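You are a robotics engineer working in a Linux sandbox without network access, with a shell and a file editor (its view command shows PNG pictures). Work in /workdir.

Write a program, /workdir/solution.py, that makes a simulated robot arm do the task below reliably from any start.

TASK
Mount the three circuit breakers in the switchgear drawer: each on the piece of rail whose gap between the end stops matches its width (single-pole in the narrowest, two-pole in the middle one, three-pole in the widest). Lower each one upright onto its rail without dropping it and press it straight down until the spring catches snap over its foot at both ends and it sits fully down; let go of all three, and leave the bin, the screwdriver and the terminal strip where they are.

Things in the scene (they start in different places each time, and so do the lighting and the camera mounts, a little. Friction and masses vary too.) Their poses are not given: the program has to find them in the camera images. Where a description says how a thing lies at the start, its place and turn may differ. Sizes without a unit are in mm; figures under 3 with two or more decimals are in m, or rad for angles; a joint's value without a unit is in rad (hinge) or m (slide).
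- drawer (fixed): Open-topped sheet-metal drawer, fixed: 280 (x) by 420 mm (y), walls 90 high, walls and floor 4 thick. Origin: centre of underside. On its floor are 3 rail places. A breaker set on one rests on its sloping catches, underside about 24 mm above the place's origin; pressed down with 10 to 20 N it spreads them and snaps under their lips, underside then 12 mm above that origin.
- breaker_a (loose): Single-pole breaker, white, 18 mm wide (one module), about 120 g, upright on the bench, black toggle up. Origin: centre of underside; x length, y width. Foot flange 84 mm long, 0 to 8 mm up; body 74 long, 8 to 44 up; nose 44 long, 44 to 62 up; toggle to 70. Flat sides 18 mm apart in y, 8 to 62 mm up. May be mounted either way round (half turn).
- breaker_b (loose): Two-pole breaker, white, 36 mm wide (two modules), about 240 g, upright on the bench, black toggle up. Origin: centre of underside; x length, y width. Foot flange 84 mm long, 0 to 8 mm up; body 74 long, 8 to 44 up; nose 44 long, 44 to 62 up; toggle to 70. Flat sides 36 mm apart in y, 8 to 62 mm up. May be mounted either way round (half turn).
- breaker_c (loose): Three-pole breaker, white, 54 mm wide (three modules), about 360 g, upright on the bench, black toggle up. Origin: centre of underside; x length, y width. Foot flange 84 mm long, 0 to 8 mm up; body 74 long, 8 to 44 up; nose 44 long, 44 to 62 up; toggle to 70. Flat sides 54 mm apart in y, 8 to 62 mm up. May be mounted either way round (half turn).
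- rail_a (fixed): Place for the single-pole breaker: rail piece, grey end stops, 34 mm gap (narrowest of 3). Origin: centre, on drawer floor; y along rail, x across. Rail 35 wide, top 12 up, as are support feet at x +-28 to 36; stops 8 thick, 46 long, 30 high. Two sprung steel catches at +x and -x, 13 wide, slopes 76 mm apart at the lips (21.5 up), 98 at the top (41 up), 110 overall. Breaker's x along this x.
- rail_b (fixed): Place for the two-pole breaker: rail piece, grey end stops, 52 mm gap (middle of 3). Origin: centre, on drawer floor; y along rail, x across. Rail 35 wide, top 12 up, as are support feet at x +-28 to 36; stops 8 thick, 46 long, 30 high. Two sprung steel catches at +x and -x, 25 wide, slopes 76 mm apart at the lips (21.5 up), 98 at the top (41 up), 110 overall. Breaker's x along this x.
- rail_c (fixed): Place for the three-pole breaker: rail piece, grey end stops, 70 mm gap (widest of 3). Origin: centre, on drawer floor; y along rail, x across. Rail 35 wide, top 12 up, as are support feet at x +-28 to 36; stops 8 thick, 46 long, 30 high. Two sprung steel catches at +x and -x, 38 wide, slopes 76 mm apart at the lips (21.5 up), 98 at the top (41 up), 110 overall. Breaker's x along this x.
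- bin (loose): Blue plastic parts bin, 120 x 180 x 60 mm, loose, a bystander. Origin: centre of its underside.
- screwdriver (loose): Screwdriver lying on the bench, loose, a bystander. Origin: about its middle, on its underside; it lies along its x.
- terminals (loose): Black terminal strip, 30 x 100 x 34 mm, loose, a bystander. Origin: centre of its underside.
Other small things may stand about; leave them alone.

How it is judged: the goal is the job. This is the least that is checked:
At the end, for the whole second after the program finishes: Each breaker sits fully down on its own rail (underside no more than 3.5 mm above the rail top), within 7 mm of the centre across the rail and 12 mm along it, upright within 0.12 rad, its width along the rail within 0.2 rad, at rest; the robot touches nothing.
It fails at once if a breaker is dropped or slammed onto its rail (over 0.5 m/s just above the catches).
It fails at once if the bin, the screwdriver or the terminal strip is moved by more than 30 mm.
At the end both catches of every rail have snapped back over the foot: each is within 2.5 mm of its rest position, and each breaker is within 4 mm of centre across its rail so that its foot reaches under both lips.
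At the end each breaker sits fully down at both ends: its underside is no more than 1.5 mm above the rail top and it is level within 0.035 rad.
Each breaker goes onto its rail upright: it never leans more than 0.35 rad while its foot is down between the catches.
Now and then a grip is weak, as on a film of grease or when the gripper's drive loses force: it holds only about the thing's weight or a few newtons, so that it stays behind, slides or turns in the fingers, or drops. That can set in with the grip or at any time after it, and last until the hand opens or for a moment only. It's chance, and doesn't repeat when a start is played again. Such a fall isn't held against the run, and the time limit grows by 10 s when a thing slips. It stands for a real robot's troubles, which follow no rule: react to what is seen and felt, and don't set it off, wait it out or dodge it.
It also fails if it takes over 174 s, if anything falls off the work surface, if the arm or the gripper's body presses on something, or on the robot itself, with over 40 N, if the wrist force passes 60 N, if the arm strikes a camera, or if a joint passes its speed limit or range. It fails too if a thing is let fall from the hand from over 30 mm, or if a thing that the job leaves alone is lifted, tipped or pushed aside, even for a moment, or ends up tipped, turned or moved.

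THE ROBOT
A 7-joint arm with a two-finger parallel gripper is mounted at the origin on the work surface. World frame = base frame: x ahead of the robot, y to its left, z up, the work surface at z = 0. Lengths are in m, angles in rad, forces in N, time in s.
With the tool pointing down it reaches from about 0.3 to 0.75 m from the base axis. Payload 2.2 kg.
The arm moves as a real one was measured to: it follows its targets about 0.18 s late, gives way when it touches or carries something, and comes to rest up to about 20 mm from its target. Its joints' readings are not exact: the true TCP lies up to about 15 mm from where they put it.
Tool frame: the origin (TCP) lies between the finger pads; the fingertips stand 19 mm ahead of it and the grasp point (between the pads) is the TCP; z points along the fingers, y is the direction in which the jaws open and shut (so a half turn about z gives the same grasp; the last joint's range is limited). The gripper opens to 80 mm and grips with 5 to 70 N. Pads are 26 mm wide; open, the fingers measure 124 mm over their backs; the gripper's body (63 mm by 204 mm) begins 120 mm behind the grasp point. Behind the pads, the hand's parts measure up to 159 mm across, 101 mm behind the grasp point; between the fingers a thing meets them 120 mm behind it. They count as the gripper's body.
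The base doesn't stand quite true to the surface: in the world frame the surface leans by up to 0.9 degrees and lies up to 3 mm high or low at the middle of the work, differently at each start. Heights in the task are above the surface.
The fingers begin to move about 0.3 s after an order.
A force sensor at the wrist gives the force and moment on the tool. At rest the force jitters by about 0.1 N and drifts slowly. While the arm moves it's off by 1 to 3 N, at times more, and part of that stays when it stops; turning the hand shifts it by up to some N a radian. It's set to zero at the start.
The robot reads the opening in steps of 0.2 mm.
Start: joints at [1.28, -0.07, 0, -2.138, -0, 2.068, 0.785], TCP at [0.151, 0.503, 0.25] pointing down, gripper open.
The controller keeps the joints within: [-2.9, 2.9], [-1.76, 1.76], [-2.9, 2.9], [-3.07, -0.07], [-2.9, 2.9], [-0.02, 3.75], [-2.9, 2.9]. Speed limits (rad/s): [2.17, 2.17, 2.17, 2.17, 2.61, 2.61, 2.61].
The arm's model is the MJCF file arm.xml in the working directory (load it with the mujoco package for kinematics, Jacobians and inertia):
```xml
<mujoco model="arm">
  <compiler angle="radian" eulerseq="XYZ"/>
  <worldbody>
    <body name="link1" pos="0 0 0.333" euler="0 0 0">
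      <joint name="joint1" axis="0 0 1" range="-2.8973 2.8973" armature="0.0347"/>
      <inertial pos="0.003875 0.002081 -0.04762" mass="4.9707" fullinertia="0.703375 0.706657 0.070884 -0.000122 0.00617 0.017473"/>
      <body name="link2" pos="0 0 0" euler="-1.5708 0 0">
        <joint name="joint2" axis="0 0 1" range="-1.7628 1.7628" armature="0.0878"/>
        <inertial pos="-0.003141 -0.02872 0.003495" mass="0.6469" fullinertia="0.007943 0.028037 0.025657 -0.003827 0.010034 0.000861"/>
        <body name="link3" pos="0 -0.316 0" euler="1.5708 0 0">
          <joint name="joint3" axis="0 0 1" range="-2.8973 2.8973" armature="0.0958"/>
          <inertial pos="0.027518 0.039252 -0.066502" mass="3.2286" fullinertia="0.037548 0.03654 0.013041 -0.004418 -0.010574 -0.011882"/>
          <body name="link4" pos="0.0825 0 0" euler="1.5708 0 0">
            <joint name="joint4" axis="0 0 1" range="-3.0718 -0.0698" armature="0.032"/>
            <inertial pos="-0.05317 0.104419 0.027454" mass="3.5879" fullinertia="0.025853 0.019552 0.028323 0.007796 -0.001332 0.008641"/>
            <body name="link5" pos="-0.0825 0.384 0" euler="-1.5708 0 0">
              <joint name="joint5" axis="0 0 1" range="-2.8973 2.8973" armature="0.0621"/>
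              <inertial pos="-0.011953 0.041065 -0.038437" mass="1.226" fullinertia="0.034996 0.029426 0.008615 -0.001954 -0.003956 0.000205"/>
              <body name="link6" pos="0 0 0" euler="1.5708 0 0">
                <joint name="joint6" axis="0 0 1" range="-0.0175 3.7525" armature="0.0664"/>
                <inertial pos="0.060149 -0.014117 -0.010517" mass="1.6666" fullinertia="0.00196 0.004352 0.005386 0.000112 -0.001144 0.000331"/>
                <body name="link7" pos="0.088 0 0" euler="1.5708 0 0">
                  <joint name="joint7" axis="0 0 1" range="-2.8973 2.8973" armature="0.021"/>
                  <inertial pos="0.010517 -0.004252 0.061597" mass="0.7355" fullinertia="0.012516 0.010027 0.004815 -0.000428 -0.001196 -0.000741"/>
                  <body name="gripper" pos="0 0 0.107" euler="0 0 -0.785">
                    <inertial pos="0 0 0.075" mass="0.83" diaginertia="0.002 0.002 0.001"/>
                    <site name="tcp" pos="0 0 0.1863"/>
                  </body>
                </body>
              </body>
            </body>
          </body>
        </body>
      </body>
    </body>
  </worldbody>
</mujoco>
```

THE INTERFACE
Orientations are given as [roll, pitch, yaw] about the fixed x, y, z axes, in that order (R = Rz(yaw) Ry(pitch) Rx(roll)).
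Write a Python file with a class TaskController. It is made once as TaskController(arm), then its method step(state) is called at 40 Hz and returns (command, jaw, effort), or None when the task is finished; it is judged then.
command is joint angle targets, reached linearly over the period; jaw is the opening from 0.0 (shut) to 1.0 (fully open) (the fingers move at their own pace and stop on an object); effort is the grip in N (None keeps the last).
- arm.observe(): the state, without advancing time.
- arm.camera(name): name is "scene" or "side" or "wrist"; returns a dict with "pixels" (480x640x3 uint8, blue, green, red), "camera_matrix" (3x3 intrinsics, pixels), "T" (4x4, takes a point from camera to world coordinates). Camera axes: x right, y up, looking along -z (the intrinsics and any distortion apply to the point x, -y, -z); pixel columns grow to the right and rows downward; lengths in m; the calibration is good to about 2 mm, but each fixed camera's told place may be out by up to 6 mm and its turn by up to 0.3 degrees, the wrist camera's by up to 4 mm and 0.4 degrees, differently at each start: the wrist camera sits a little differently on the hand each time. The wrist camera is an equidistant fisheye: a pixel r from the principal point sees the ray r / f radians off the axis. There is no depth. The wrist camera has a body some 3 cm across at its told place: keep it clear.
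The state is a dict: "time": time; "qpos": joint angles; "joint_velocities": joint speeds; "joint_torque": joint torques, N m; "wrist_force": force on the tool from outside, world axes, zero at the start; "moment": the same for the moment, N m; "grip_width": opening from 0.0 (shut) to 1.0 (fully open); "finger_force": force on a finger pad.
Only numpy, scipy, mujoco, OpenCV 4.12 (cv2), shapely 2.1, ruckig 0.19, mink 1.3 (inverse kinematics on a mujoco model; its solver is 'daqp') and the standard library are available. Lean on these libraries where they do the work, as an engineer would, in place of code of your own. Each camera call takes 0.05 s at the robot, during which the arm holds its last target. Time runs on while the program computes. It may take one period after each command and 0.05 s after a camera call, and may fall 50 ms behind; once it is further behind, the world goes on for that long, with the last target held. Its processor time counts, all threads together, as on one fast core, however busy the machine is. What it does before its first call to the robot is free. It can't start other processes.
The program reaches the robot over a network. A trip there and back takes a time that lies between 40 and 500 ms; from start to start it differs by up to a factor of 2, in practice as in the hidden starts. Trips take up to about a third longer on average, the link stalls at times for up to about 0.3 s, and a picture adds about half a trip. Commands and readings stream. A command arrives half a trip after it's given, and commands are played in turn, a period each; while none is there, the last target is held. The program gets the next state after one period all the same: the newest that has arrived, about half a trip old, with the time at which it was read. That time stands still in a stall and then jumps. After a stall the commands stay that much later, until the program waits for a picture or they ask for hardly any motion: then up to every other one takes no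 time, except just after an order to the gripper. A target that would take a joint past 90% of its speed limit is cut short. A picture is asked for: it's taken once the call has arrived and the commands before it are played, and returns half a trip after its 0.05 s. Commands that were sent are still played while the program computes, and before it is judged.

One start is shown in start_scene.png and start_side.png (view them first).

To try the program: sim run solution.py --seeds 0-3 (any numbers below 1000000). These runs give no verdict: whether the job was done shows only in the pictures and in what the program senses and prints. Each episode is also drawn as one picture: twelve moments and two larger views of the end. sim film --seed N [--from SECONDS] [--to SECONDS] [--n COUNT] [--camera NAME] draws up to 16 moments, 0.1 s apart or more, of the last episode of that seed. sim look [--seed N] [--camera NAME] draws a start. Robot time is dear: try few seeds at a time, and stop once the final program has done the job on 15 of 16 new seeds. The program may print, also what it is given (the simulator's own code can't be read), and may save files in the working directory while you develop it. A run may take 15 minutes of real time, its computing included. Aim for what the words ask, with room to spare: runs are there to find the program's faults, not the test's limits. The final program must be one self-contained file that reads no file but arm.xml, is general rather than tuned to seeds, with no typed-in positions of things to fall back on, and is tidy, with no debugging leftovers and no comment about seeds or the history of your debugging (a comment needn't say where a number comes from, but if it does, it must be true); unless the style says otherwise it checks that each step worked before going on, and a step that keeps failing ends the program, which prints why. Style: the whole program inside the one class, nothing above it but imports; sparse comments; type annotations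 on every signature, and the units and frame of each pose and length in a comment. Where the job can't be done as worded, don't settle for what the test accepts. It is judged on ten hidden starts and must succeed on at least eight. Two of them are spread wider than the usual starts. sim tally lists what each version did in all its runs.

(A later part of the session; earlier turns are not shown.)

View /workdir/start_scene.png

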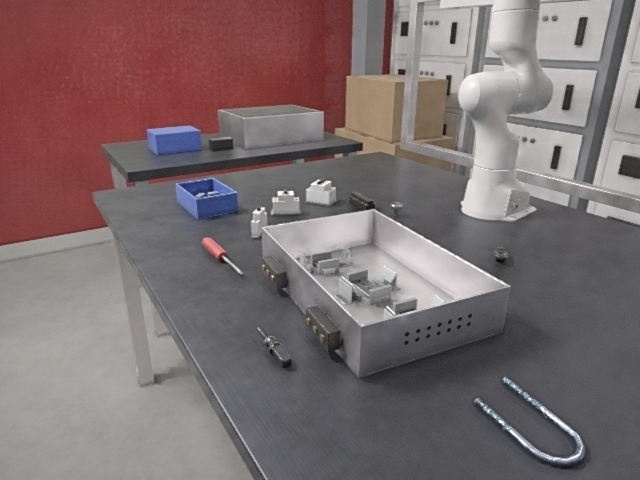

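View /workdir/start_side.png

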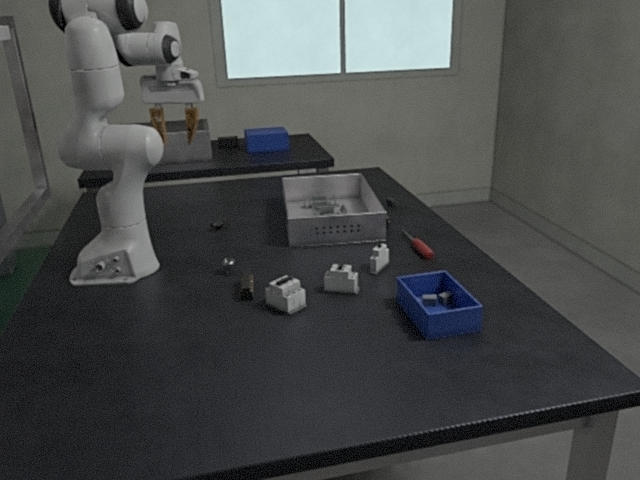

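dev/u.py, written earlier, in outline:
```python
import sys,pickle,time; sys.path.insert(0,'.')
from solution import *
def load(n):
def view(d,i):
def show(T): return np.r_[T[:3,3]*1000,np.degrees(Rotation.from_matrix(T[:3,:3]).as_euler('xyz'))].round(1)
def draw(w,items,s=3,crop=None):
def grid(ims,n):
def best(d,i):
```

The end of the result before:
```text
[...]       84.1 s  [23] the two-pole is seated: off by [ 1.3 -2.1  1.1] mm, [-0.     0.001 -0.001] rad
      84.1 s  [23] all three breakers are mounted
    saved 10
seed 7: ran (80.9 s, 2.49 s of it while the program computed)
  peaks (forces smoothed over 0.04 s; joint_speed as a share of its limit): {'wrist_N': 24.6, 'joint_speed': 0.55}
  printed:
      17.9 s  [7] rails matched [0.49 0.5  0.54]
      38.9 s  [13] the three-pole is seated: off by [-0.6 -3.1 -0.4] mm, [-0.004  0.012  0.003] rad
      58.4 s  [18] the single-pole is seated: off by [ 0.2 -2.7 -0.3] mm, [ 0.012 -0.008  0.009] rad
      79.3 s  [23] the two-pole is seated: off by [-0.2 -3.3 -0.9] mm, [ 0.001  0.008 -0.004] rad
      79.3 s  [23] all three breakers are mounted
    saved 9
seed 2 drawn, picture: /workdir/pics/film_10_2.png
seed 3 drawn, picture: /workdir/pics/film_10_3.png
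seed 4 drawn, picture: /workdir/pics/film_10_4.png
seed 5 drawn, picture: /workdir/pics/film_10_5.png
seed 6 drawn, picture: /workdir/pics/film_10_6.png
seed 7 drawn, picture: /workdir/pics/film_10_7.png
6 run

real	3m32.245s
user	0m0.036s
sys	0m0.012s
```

```bash
cd /workdir; python - <<'EOF'
import sys; sys.path.insert(0,'dev')
from u import *
d=load(8)
print([show(r) for r in d['rails']],show(d['drawer']))
for i in range(19,len(d['views'])):
    f=sorted([f for f in d['fits'] if f[0]==i],key=lambda f:-f[3])
    if f: print(i,round(d['views'][i]['state']['time'],1),round(f[0][3],2),show(np.linalg.inv(d['rails'][0])@f[0][4]),show(c.DOWN@np.linalg.inv(d['views'][i]['tool'])@f[0][4]))
for n in range(5,11):
  e=load(n)
  for i in range(2,8):
    print(n,i,[(f[1],round(f[3],2),*show(f[4])[:3].tolist()) for f in e['fits'] if f[0]==i])
d=load(8)
trace(d,76,81,3)
grid([draw(view(d,i),best(d,i),3,(210,420,130,370)) for i in (4,5,22,23,24,31)],3)
EOF
```

View /workdir/m.png

```text
[array([437. , 166.1,   6. ,  -0.1,  -0.3, -11.1]), array([465.4, 289.3,  10.6,  -0.2,  -0.3, -10.4]), array([443.6,  38.1,   6.2,  -0.2,  -0.2,  -5.9])] [456.2 156.    6.4  -0.2  -0.3  -7.5]
19 64.7 0.61 [ 196.9 -593.7   -6.2   -0.3    0.8   34.5] [  -0.3   -0.4 -142.9   -0.3    0.9    0.5]
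20 67.1 0.64 [ 197.4 -591.3   -7.2   -0.4    0.5   35. ] [  1.5   1.2 -48.6  -0.4   0.6   0.5]
21 69.7 0.63 [ 198.3 -592.2   11.8   -0.3    0.5   35. ] [  1.6  -0.4 -48.3  -0.3   0.6   0.5]
22 74.9 0.55 [ 0.4 -0.2 68.5 -0.1  0.  -0.4] [  1.4  -0.2 -49.1  -0.4   0.5   0.2]
23 80.9 0.68 [ 3.  -2.3 16.6  0.6 -0.9 -0.1] [   2.4   -2.5 -119.2    0.7   -0.9   -0.1]
24 83.2 0.61 [ 1.3 -0.9 15.2  0.8 -0.7 -0.1] [ -2.8   1.3 -48.6   0.9  -0.7  -0. ]
25 90.3 0.69 [ 2.9 -2.1 16.9  0.7 -0.6 -0.1] [   2.5   -1.7 -118.8    0.8   -0.6   -0.1]
26 92.6 0.62 [ 1.5 -0.9 15.2  0.8 -0.8 -0. ] [ -2.8   1.6 -48.9   0.9  -0.7   0.1]
27 99.8 0.7 [ 2.5 -3.3 16.2  0.6 -0.4 -0.1] [   2.3   -3.1 -119.5    0.7   -0.3   -0.1]
28 102.0 0.62 [ 1.6 -1.6 15.4  1.  -0.8 -0.1] [ -2.    1.6 -47.9   1.1  -0.8   0. ]
29 109.2 0.68 [ 2.7 -3.3 16.2  0.7 -0.6 -0.2] [   2.3   -2.8 -119.5    0.8   -0.6   -0.2]
30 111.5 0.59 [ 1.5 -1.7 15.3  1.  -0.8 -0.1] [ -2.6   1.9 -48.    1.1  -0.8   0.2]
31 118.6 0.69 [ 2.6 -4.1 16.   0.5 -0.5 -0.4] [   2.3   -3.9 -119.7    0.5   -0.5   -0.4]
32 120.9 0.58 [ 1.5 -2.5 15.   0.8 -1.  -0.2] [ -2.3   1.6 -48.2   0.9  -1.    0.2]
5 2 [('ra', 0.2, 513.8, 370.0, 14.3), ('rb', 0.34, 513.1, 351.2, 11.8), ('rc', 0.47, 513.3, 359.8, 12.3)]
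5 3 [('rc', 0.52, 512.0, 360.5, 11.6)]
5 4 [('ra', 0.48, 475.6, 236.7, 5.7), ('rb', 0.23, 475.7, 235.5, 7.1), ('rc', 0.18, 475.0, 225.7, 8.6)]
5 5 [('ra', 0.45, 474.7, 237.6, 7.6)]
5 6 [('ra', 0.29, 467.2, 103.6, 9.8), ('rb', 0.5, 466.5, 103.1, 6.7), ('rc', 0.31, 465.4, 94.2, 6.9)]
5 7 [('rb', 0.46, 466.0, 104.5, 7.6)]
6 2 [('ra', 0.26, 488.0, 347.0, 11.5), ('rb', 0.45, 487.7, 349.3, 8.8), ('rc', 0.32, 488.8, 358.1, 8.8)]
6 3 [('rb', 0.47, 486.4, 350.1, 7.9)]
6 4 [('ra', 0.26, 498.5, 204.9, 7.3), ('rb', 0.32, 499.9, 208.8, 10.8), ('rc', 0.48, 500.4, 217.1, 7.3)]
6 5 [('rc', 0.45, 499.8, 218.4, 8.3)]
6 6 [('ra', 0.47, 464.4, 93.0, 7.1), ('rb', 0.26, 464.8, 94.1, 8.3), ('rc', 0.2, 462.5, 83.7, 7.4)]
6 7 [('ra', 0.43, 463.7, 94.3, 6.7)]
7 2 [('ra', 0.53, 466.7, 348.6, 6.9), ('rb', 0.25, 465.9, 349.1, 3.3), ('rc', 0.23, 467.0, 358.6, 6.3)]
7 3 [('ra', 0.51, 465.7, 349.5, 6.7)]
7 4 [('ra', 0.3, 489.9, 218.1, 6.7), ('rb', 0.54, 489.9, 217.0, 6.5), ('rc', 0.35, 489.9, 208.2, 5.7)]
7 5 [('rb', 0.52, 489.2, 218.2, 7.3)]
7 6 [('ra', 0.27, 445.6, 104.3, 5.9), ('rb', 0.39, 447.2, 85.2, 5.4), ('rc', 0.58, 446.3, 94.1, 5.4)]
7 7 [('rc', 0.52, 446.1, 95.5, 6.0)]
8 2 [('ra', 0.29, 466.2, 288.5, 9.4), ('rb', 0.48, 466.2, 287.8, 9.8), ('rc', 0.32, 464.5, 279.1, 9.4)]
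8 3 [('rb', 0.48, 465.4, 289.3, 10.6)]
8 4 [('ra', 0.45, 437.8, 164.7, 5.6), ('rb', 0.19, 435.2, 147.0, 5.6), ('rc', 0.18, 436.8, 156.2, 6.9)]
8 5 [('ra', 0.44, 437.0, 166.1, 6.0)]
8 6 [('ra', 0.19, 443.9, 27.8, 8.5), ('rb', 0.31, 444.1, 29.7, 8.7), ('rc', 0.45, 444.1, 36.5, 6.6)]
8 7 [('rc', 0.41, 443.6, 38.1, 6.2)]
9 2 [('ra', 0.49, 583.5, 319.1, 15.8), ('rb', 0.28, 581.4, 319.2, 7.3), ('rc', 0.19, 582.9, 309.4, 14.1)]
9 3 [('ra', 0.5, 582.8, 320.4, 15.7)]
9 4 [('ra', 0.27, 610.0, 190.6, 15.3), ('rb', 0.5, 610.0, 190.3, 15.5), ('rc', 0.31, 608.8, 181.6, 14.2)]
9 5 [('rb', 0.51, 609.6, 191.7, 15.7)]
9 6 [('ra', 0.28, 564.4, 83.7, 12.4), ('rb', 0.4, 564.2, 82.4, 12.2), ('rc', 0.54, 563.7, 73.2, 12.8)]
9 7 [('rc', 0.51, 563.5, 74.6, 13.8)]
10 2 [('ra', 0.32, 531.9, 357.7, 21.1), ('rb', 0.52, 531.0, 358.5, 16.5), ('rc', 0.36, 530.2, 366.9, 13.4)]
10 3 [('rb', 0.55, 529.8, 359.5, 15.7)]
10 4 [('ra', 0.53, 570.7, 219.7, 13.1), ('rb', 0.26, 570.1, 219.5, 9.8), ('rc', 0.21, 570.8, 209.3, 14.4)]
10 5 [('ra', 0.5, 569.8, 221.0, 13.6)]
10 6 [('ra', 0.23, 586.2, 108.7, 13.9), ('rb', 0.36, 586.4, 106.7, 15.2), ('rc', 0.58, 586.2, 98.3, 13.2)]
10 7 [('rc', 0.54, 585.8, 100.0, 14.4)]
76.07 [ 435.6  166.   100.7 -179.8   -0.7  -11.3] ref [434.8 166.7  89.7] [-1.1 -0.5 -1.3] [ 0.07  0.03 -0.02] 1.2 15.2 60.0
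76.14 [ 435.7  166.   100.6 -179.8   -0.7  -11.3] ref [434.9 166.7  86.7] [-1.1 -0.6 -1.2] [ 0.07  0.05 -0.  ] 1.2 15.2 60.0
76.22 [ 435.7  166.    99.9 -179.8   -0.7  -11.3] ref [434.9 166.7  83.7] [-1.  -0.3 -0.8] [ 0.07  0.04 -0.02] 1.2 15.2 60.0
76.29 [ 435.7  166.    97.8 -179.8   -0.7  -11.3] ref [434.9 166.7  80.7] [-0.5 -0.7 -0.5] [ 0.08  0.04 -0.03] 1.2 15.2 60.0
76.37 [ 435.7  166.    94.9 -179.8   -0.7  -11.3] ref [434.9 166.6  77.7] [-0.6 -0.1 -1.5] [ 0.07  0.06 -0.01] 1.2 15.2 60.0
76.43 [ 435.7  166.1   92.2 -179.8   -0.7  -11.3] ref [434.9 166.6  74.7] [-0.7 -0.3 -1.3] [ 0.08  0.02 -0.  ] 1.2 15.2 60.0
76.52 [ 435.7  166.1   88.9 -179.8   -0.7  -11.3] ref [434.9 166.6  71.7] [-1.  -0.8 -1. ] [ 0.07  0.05 -0.02] 1.2 15.2 60.0
76.59 [ 435.7  166.1   85.9 -179.8   -0.7  -11.3] ref [434.9 166.6  68.9] [-1.  -0.5 -0.3] [ 0.07  0.03 -0.  ] 1.2 15.2 60.0
76.67 [ 435.2  165.9   82.9 -179.9   -0.6  -11.3] ref [434.9 166.6  67.3] [-3.1  0.4  2. ] [0.27 0.69 0.02] 1.2 15.2 60.0
76.74 [ 435.7  166.    81.5 -179.8   -0.7  -11.3] ref [434.9 166.6  67.1] [-2.6 -0.1  2.9] [ 0.09  0.58 -0.04] 1.2 15.2 60.0
76.82 [ 436.1  166.1   80.8 -179.8   -0.8  -11.3] ref [434.9 166.6  67.1] [-3.  -0.6  4.1] [ 0.03  0.58 -0.01] 0.6 15.2 60.0
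76.89 [ 436.4  166.2   80.1 -179.7   -0.9  -11.3] ref [434.9 166.6  67.1] [-3.2 -0.3  4.6] [ 0.08  0.63 -0.01] -0.3 15.2 60.0
76.96 [ 436.6  166.3   79.2 -179.7   -1.   -11.3] ref [434.9 166.6  67.1] [-3.4  0.1  5.6] [ 0.13  0.68 -0.01] -1.2 15.2 60.0
77.04 [ 436.9  166.4   78.  -179.6   -1.   -11.3] ref [434.9 166.6  67.1] [-3.2  0.   5.8] [0.19 0.78 0.  ] -2.1 15.2 60.0
77.12 [ 436.8  166.4   77.6 -179.6   -1.1  -11.3] ref [434.9 166.6  67.1] [-3.6  0.2  5.3] [0.29 0.76 0.01] -3.0 15.2 60.0
77.19 [ 436.7  166.4   77.4 -179.6   -1.1  -11.3] ref [434.9 166.6  67.1] [-3.2  0.5  4.8] [ 0.27  0.71 -0.01] -3.9 15.2 60.0
77.27 [ 436.6  166.3   77.  -179.6   -1.1  -11.3] ref [434.9 166.6  67.1] [-2.9  0.5  4.6] [0.31 0.65 0.  ] -4.8 15.2 60.0
77.34 [ 436.   166.1   75.6 -179.6   -1.   -11.3] ref [434.9 166.6  67.1] [-1.7  0.5  1.6] [ 0.28  0.38 -0.01] -5.7 15.2 60.0
77.42 [ 434.9  165.7   72.3 -179.7   -0.8  -11.3] ref [434.9 166.6  67.1] [ 0.2  0.1 -3.7] [ 0.08 -0.21 -0.01] -6.6 15.2 60.0
77.49 [ 434.8  165.5   69.6 -179.8   -0.8  -11.2] ref [434.9 166.5  67.2] [-0.5 -0.1  5.3] [-0.1  -0.   -0.05] -6.8 15.2 60.0
77.57 [ 435.   165.5   69.7 -179.8   -0.9  -11.2] ref [434.9 166.3  67.7] [-2.7 -0.2  6.5] [ 0.19  0.49 -0.01] -5.4 15.2 60.0
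77.64 [ 435.   165.5   69.7 -179.8   -0.9  -11.2] ref [434.9 166.1  68.2] [-2.9 -0.1  6.3] [ 0.12  0.48 -0.02] -4.1 15.2 60.0
77.72 [ 434.9  165.5   69.7 -179.8   -0.9  -11.2] ref [434.8 165.9  68.7] [-2.8 -0.   7.2] [ 0.25  0.44 -0.  ] -2.7 15.2 60.0
77.79 [ 434.9  165.5   69.6 -179.8   -0.8  -11.2] ref [434.8 165.7  69.2] [-2.7  0.3  7.9] [ 0.28  0.44 -0.02] -1.4 15.2 60.0
77.87 [ 434.9  165.4   69.6 -179.8   -0.8  -11.2] ref [434.8 165.5  69.6] [-3.   0.2  9. ] [ 0.29  0.46 -0.01] 0.0 15.2 60.0
77.94 [ 434.8  165.4   69.6 -179.8   -0.8  -11.2] ref [434.8 165.5  69.6] [-3.1  0.3  9.2] [ 0.32  0.48 -0.  ] 0.0 15.2 60.0
78.02 [ 434.9  165.4   69.6 -179.8   -0.8  -11.2] ref [434.8 165.5  69.6] [-3.1  0.1  9.4] [ 0.29  0.51 -0.01] 0.0 15.2 60.0
78.09 [ 434.9  165.5   69.6 -179.8   -0.8  -11.2] ref [434.8 165.5  69.6] [-3.3  0.1  9.4] [ 0.21  0.62 -0.02] 0.0 15.2 60.0
78.17 [ 434.9  165.5   69.6 -179.8   -0.9  -11.2] ref [434.8 165.5  69.6] [-3.5 -0.3  9.2] [ 0.16  0.68 -0.  ] 0.0 15.2 60.0
78.24 [ 435.   165.5   69.7 -179.8   -0.9  -11.2] ref [434.8 165.5  69.6] [-3.4 -0.2  7.3] [ 0.11  0.59 -0.01] 0.0 15.2 60.0
78.32 [ 435.   165.5   69.7 -179.8   -0.9  -11.2] ref [434.8 165.5  69.6] [-3.  -0.5  5.9] [ 0.03  0.53 -0.02] 0.0 15.2 60.0
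78.39 [ 435.   165.5   69.7 -179.8   -0.9  -11.2] ref [434.8 165.5  69.6] [-3.1 -0.4  5.8] [ 0.05  0.52 -0.02] 0.0 15.2 60.0
78.47 [ 435.   165.5   69.7 -179.8   -0.9  -11.2] ref [434.8 165.5  69.6] [-3.  -0.5  5.8] [ 0.03  0.52 -0.02] 0.0 15.2 60.0
78.54 [ 435.   165.5   69.7 -179.8   -0.9  -11.2] ref [434.8 165.5  69.6] [-3.  -0.6  6. ] [ 0.02  0.54 -0.02] 0.0 15.2 60.0
78.62 [ 435.   165.5   69.7 -179.8   -0.9  -11.2] ref [434.8 165.5  69.6] [-2.8 -0.8  5.9] [ 0.04  0.51 -0.02] 0.0 15.2 60.0
78.68 [ 435.1  165.5   69.7 -179.8   -0.9  -11.2] ref [434.8 165.5  69.6] [-2.2 -0.7  2.6] [ 0.    0.32 -0.01] 0.0 17.6 4.8
78.77 [ 435.1  165.2   69.7 -179.8   -0.9  -11.2] ref [434.8 165.5  69.6] [-1.2 -0.3 -0.1] [ 0.07  0.06 -0.01] 0.0 24.5 0.0
78.83 [ 435.2  165.    69.7 -179.8   -0.9  -11.2] ref [434.8 165.5  69.6] [-0.8 -0.   0.2] [ 0.07  0.04 -0.01] 0.0 30.9 0.0
78.92 [ 435.3  164.8   69.7 -179.8   -0.9  -11.3] ref [434.8 165.5  69.7] [-0.9 -0.5  0.4] [0.07 0.06 0.01] 0.0 38.0 0.0
78.99 [ 435.3  164.8   69.7 -179.8   -0.9  -11.3] ref [434.8 165.5  70.6] [-0.8 -0.5  0.3] [ 0.08  0.06 -0.01] 0.0 39.6 0.0
79.07 [ 435.3  164.7   69.6 -179.8   -0.9  -11.3] ref [434.8 165.5  73.6] [-0.7 -0.5 -0. ] [ 0.06  0.04 -0.01] 0.0 39.9 0.0
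79.14 [ 435.3  164.7   69.7 -179.8   -0.9  -11.3] ref [434.7 165.5  79.9] [-0.8 -0.4  0.1] [0.07 0.05 0.  ] 0.0 39.9 0.0
79.22 [ 435.3  164.7   69.7 -179.8   -0.9  -11.3] ref [434.7 165.5  89.3] [-0.8 -0.3  0.1] [0.07 0.06 0.  ] 0.0 39.9 0.0
79.29 [ 435.3  164.7   69.7 -179.8   -0.9  -11.3] ref [434.6 165.6 100.4] [-0.8 -0.3  0.3] [ 0.07  0.04 -0.01] 0.0 39.9 0.0
79.36 [ 435.3  164.7   69.7 -179.8   -0.9  -11.3] ref [434.6 165.6 112.1] [-0.9 -0.4  0. ] [ 0.07  0.05 -0.03] 0.0 39.9 0.0
79.44 [ 435.3  164.7   70.4 -179.8   -0.9  -11.3] ref [434.6 165.7 123.1] [-0.9 -0.1 -0.7] [0.08 0.03 0.01] 0.0 39.9 0.0
79.52 [ 435.   164.7   74.1 -179.8   -0.8  -11.3] ref [434.5 165.7 132.1] [-1.3  0.2 -1.6] [ 0.06  0.08 -0.  ] 0.0 39.9 0.0
79.59 [ 435.2  165.    81.8 -179.8   -0.8  -11.2] ref [434.5 165.8 137.9] [-0.8 -0.3 -0.2] [ 0.07  0.06 -0.01] 0.0 39.9 0.0
79.67 [ 435.7  165.3   92.4 -179.8   -0.9  -11.2] ref [434.5 165.8 140.5] [-1.5  0.5 -1.7] [ 0.09  0.05 -0.01] 0.0 39.9 0.0
79.74 [ 436.   165.6  104.3 -179.8   -0.9  -11.2] ref [434.5 165.8 141.2] [-0.4 -0.   0.3] [ 0.08  0.04 -0.01] 0.0 39.9 0.0
79.82 [ 436.   165.8  116.1 -179.8   -0.9  -11.3] ref [434.5 165.8 141.3] [-0.4 -1.1  1.2] [ 0.06  0.02 -0.  ] 0.0 39.9 0.0
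79.88 [ 435.9  165.8  125.6 -179.8   -0.9  -11.2] ref [434.6 165.8 141.3] [-2.8 -1.7  0.9] [ 0.08  0.04 -0.01] 0.0 39.9 0.0
79.97 [ 435.6  165.8  134.8 -179.8   -0.9  -11.2] ref [435.3 166.2 141.3] [-0.7 -1.3  1.1] [ 0.08  0.05 -0.  ] 0.0 39.9 0.0
80.04 [ 435.4  165.7  139.7 -179.8   -0.8  -11.2] ref [436.1 166.6 141.3] [-0.6 -0.3 -0. ] [ 0.07  0.05 -0.01] 0.0 39.9 0.0
80.12 [ 435.3  165.6  141.7 -179.8   -0.8  -11.2] ref [436.4 166.7 141.3] [-0.9  0.   0.1] [ 0.07  0.04 -0.  ] 0.0 39.9 0.0
80.19 [ 435.2  165.6  142.1 -179.8   -0.8  -11.2] ref [436.4 166.7 141.3] [-1.  -0.1 -0.1] [ 0.07  0.04 -0.01] 0.0 39.9 0.0
80.27 [ 435.1  165.6  142.1 -179.8   -0.8  -11.2] ref [436.4 166.7 141.3] [-1.1 -0.3  0. ] [ 0.07  0.04 -0.01] 0.0 39.9 0.0
80.34 [ 435.2  165.7  142.4 -179.9   -0.7  -11.2] ref [436.4 166.7 141.3] [-1.3 -1.   0.1] [ 0.04  0.07 -0.  ] 0.0 39.9 0.0
```

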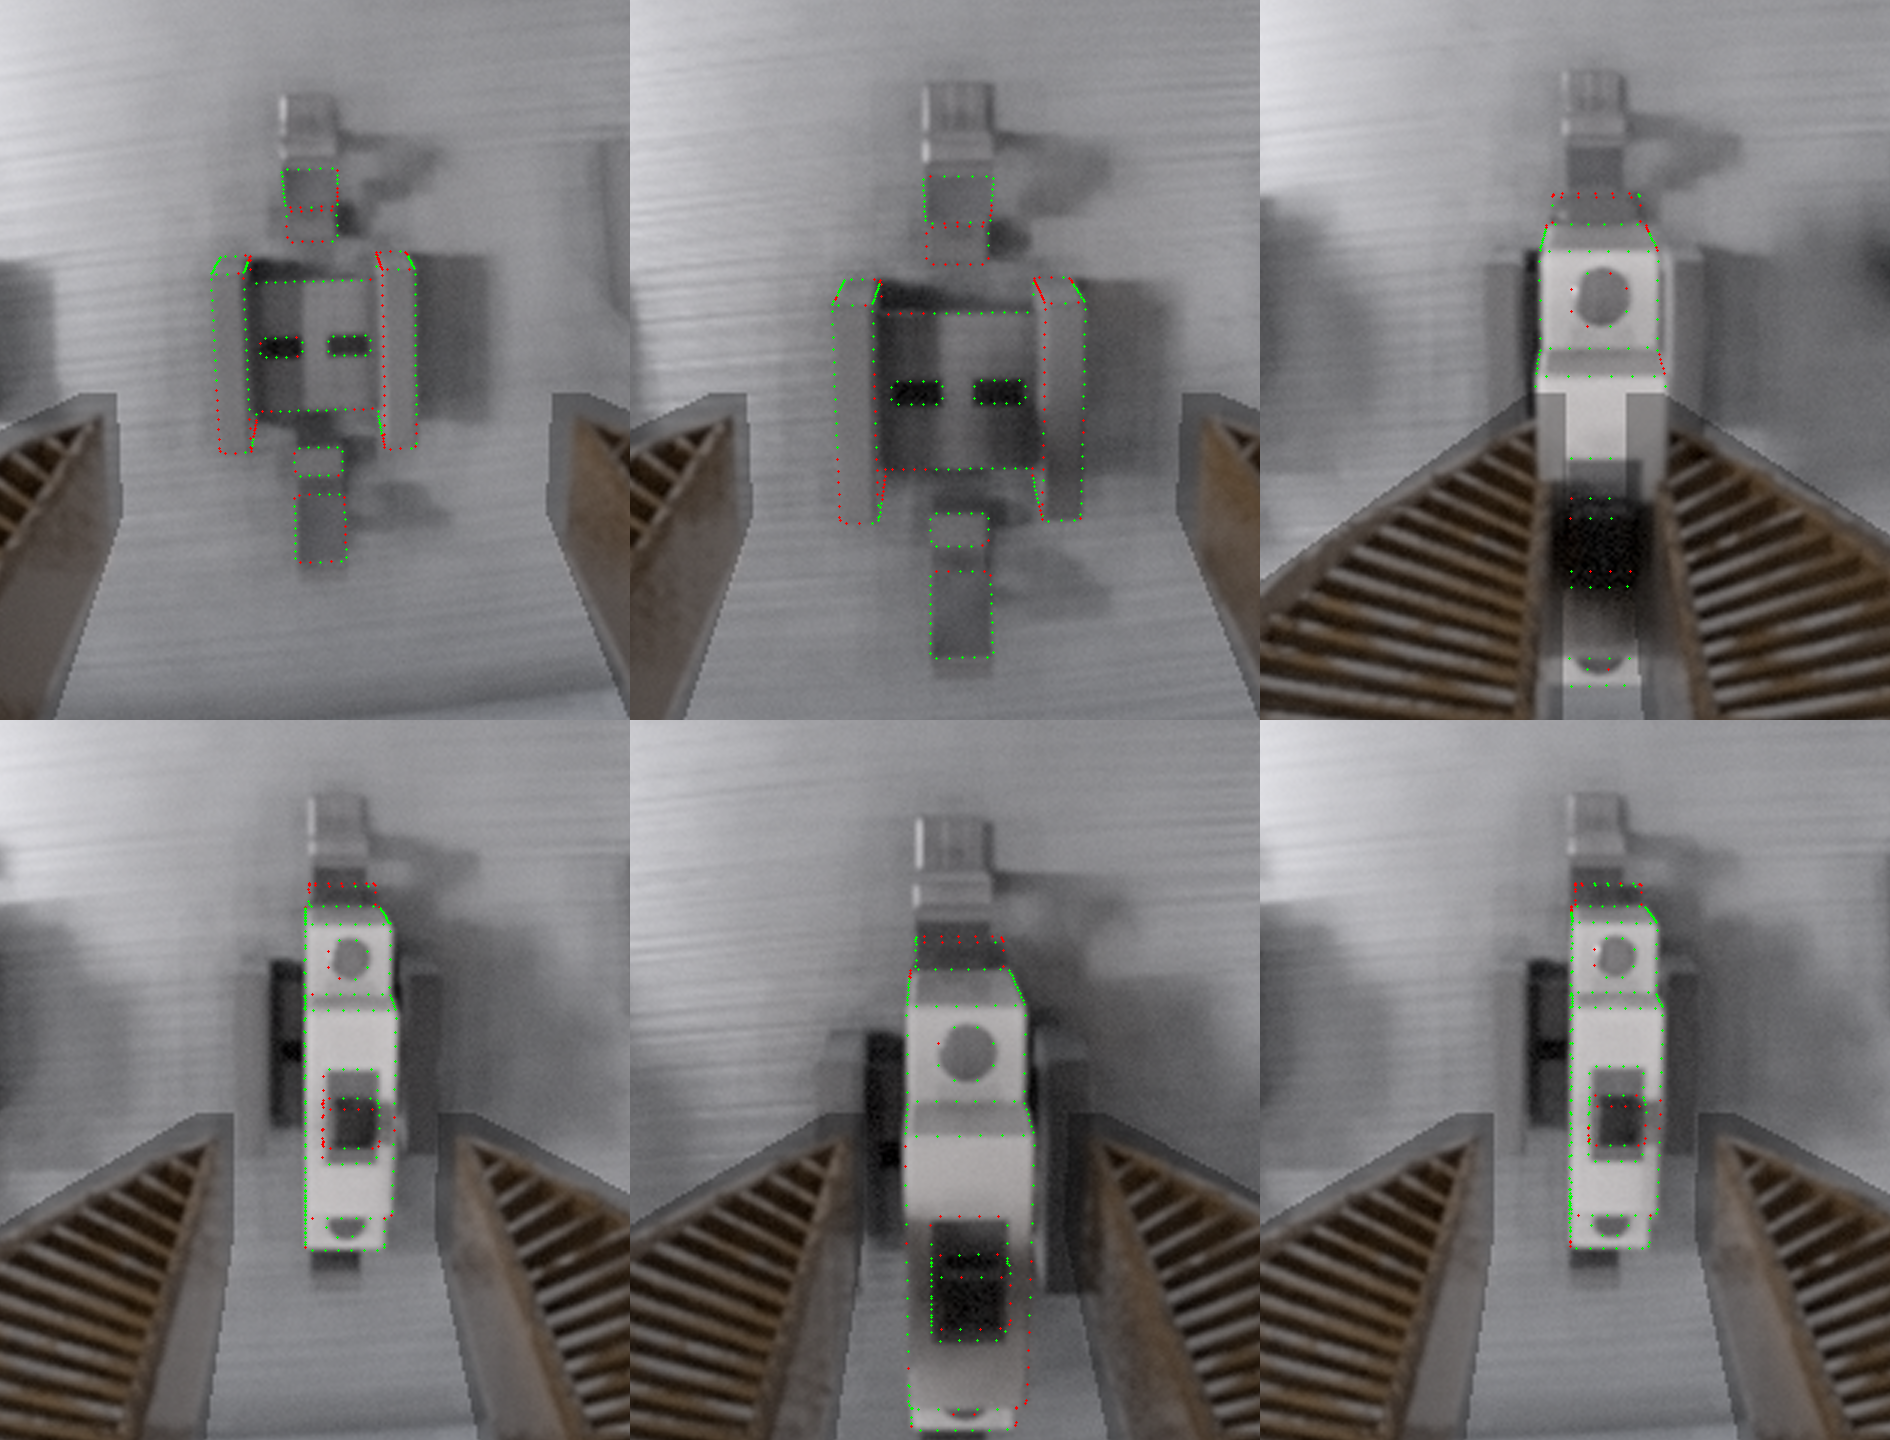

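```bash
cd /workdir; python - <<'EOF'
import sys; sys.path.insert(0,'dev')
from u import *
for n in range(5,11):
  d=load(n);D=d['drawer']
  for t,i,txt in d['text']+([(0,23,'single-pole is seated')] if n==8 else []):
    if 'seated' not in txt: continue
    k=[x in txt for x in c.NAMES].index(True);R=d['rails'][k]
    B=max([f for f in d['fits'] if f[0]==i],key=lambda f:f[3])[4]
    s,D2=c.fit(view(d,i),c.drawer_model,D,(.01,.01,.01,.005,.005,.02),(10,8,6,4,3,2,2))
    hv=max([f for f in d['fits'] if f[0] in(2,4,6) and f[1]=='r'+'abc'[k]],key=lambda f:f[3])
    s3,D3=c.fit(view(d,hv[0]),c.drawer_model,D,(.01,.01,.01,.005,.005,.02),(10,8,6,4,3,2,2))
    z=lambda X:round(c.difference(B,X)[2]*1000,1)
    print(n,k,'low',round(z(R)-12,1),'hover',round(z(hv[4])-12,1),'drawer',round(z(D)-16,1),'rim same pic',round(z(D2)-16,1),round(s,2),'rim rail pic',round(z(D3)-16,1),round(s3,2),np.round(c.difference(B,D2)[3:5],3),np.round(c.difference(B,D)[3:5],3))
EOF
```

```text
5 1 low 1.0 hover 1.9 drawer -2.2 rim same pic 0.1 0.61 rim rail pic -0.6 0.57 [0.009 0.005] [0.009 0.006]
5 0 low 3.1 hover 5.1 drawer -0.4 rim same pic -0.3 0.66 rim rail pic -0.1 0.65 [0.012 0.005] [0.015 0.007]
5 2 low 1.8 hover 1.1 drawer 1.4 rim same pic -3.4 0.71 rim rail pic -4.5 0.72 [0.005 0.007] [0.006 0.006]
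6 0 low 1.2 hover 0.8 drawer -4.0 rim same pic -2.3 0.69 rim rail pic -3.4 0.7 [0.005 0.001] [0.005 0.001]
6 2 low 0.8 hover 1.8 drawer -2.2 rim same pic -1.0 0.63 rim rail pic -0.9 0.63 [-0.     0.001] [-0.  0.]
6 1 low 1.0 hover 0.1 drawer -1.2 rim same pic -1.1 0.59 rim rail pic -5.2 0.61 [ 0.    -0.001] [ 0.    -0.001]
7 2 low 1.2 hover 1.8 drawer -2.1 rim same pic -0.4 0.7 rim rail pic -0.4 0.71 [0.003 0.001] [0.    0.001]
7 0 low 2.5 hover 2.3 drawer -0.3 rim same pic 0.3 0.86 rim rail pic -3.4 0.92 [0.014 0.002] [0.015 0.001]
7 1 low 1.5 hover 2.3 drawer -1.6 rim same pic -0.8 0.81 rim rail pic -0.7 0.82 [0.007 0.   ] [ 0.008 -0.001]
8 1 low 1.6 hover 2.5 drawer 2.4 rim same pic 2.7 0.62 rim rail pic -2.7 0.65 [ 0.011 -0.018] [ 0.013 -0.019]
8 2 low 2.7 hover 2.3 drawer -2.0 rim same pic -5.3 0.72 rim rail pic -5.4 0.72 [ 0.003 -0.016] [ 0.003 -0.016]
8 0 low 4.6 hover 5.0 drawer 0.3 rim same pic 0.9 0.63 rim rail pic 0.9 0.63 [ 0.007 -0.01 ] [ 0.01  -0.016]
9 2 low -0.4 hover 0.7 drawer -3.1 rim same pic -0.7 0.82 rim rail pic 0.0 0.81 [-0.004  0.012] [-0.005  0.012]
9 0 low -0.3 hover -0.4 drawer -1.1 rim same pic -2.0 0.83 rim rail pic -2.3 0.86 [ 0.011 -0.007] [ 0.012 -0.008]
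9 1 low -0.9 hover -0.6 drawer -2.4 rim same pic -1.7 0.8 rim rail pic -1.4 0.78 [0.    0.005] [0.    0.005]
10 2 low -0.1 hover 1.1 drawer -4.3 rim same pic -5.7 0.66 rim rail pic -5.7 0.65 [-0.     0.002] [-0.     0.002]
10 0 low 1.5 hover 2.0 drawer -2.7 rim same pic -1.9 0.59 rim rail pic -1.8 0.59 [0.012 0.001] [0.014 0.002]
10 1 low 1.1 hover 0.2 drawer 0.3 rim same pic -0.9 0.62 rim rail pic -1.0 0.59 [-0.002 -0.001] [ 0. -0.]
```

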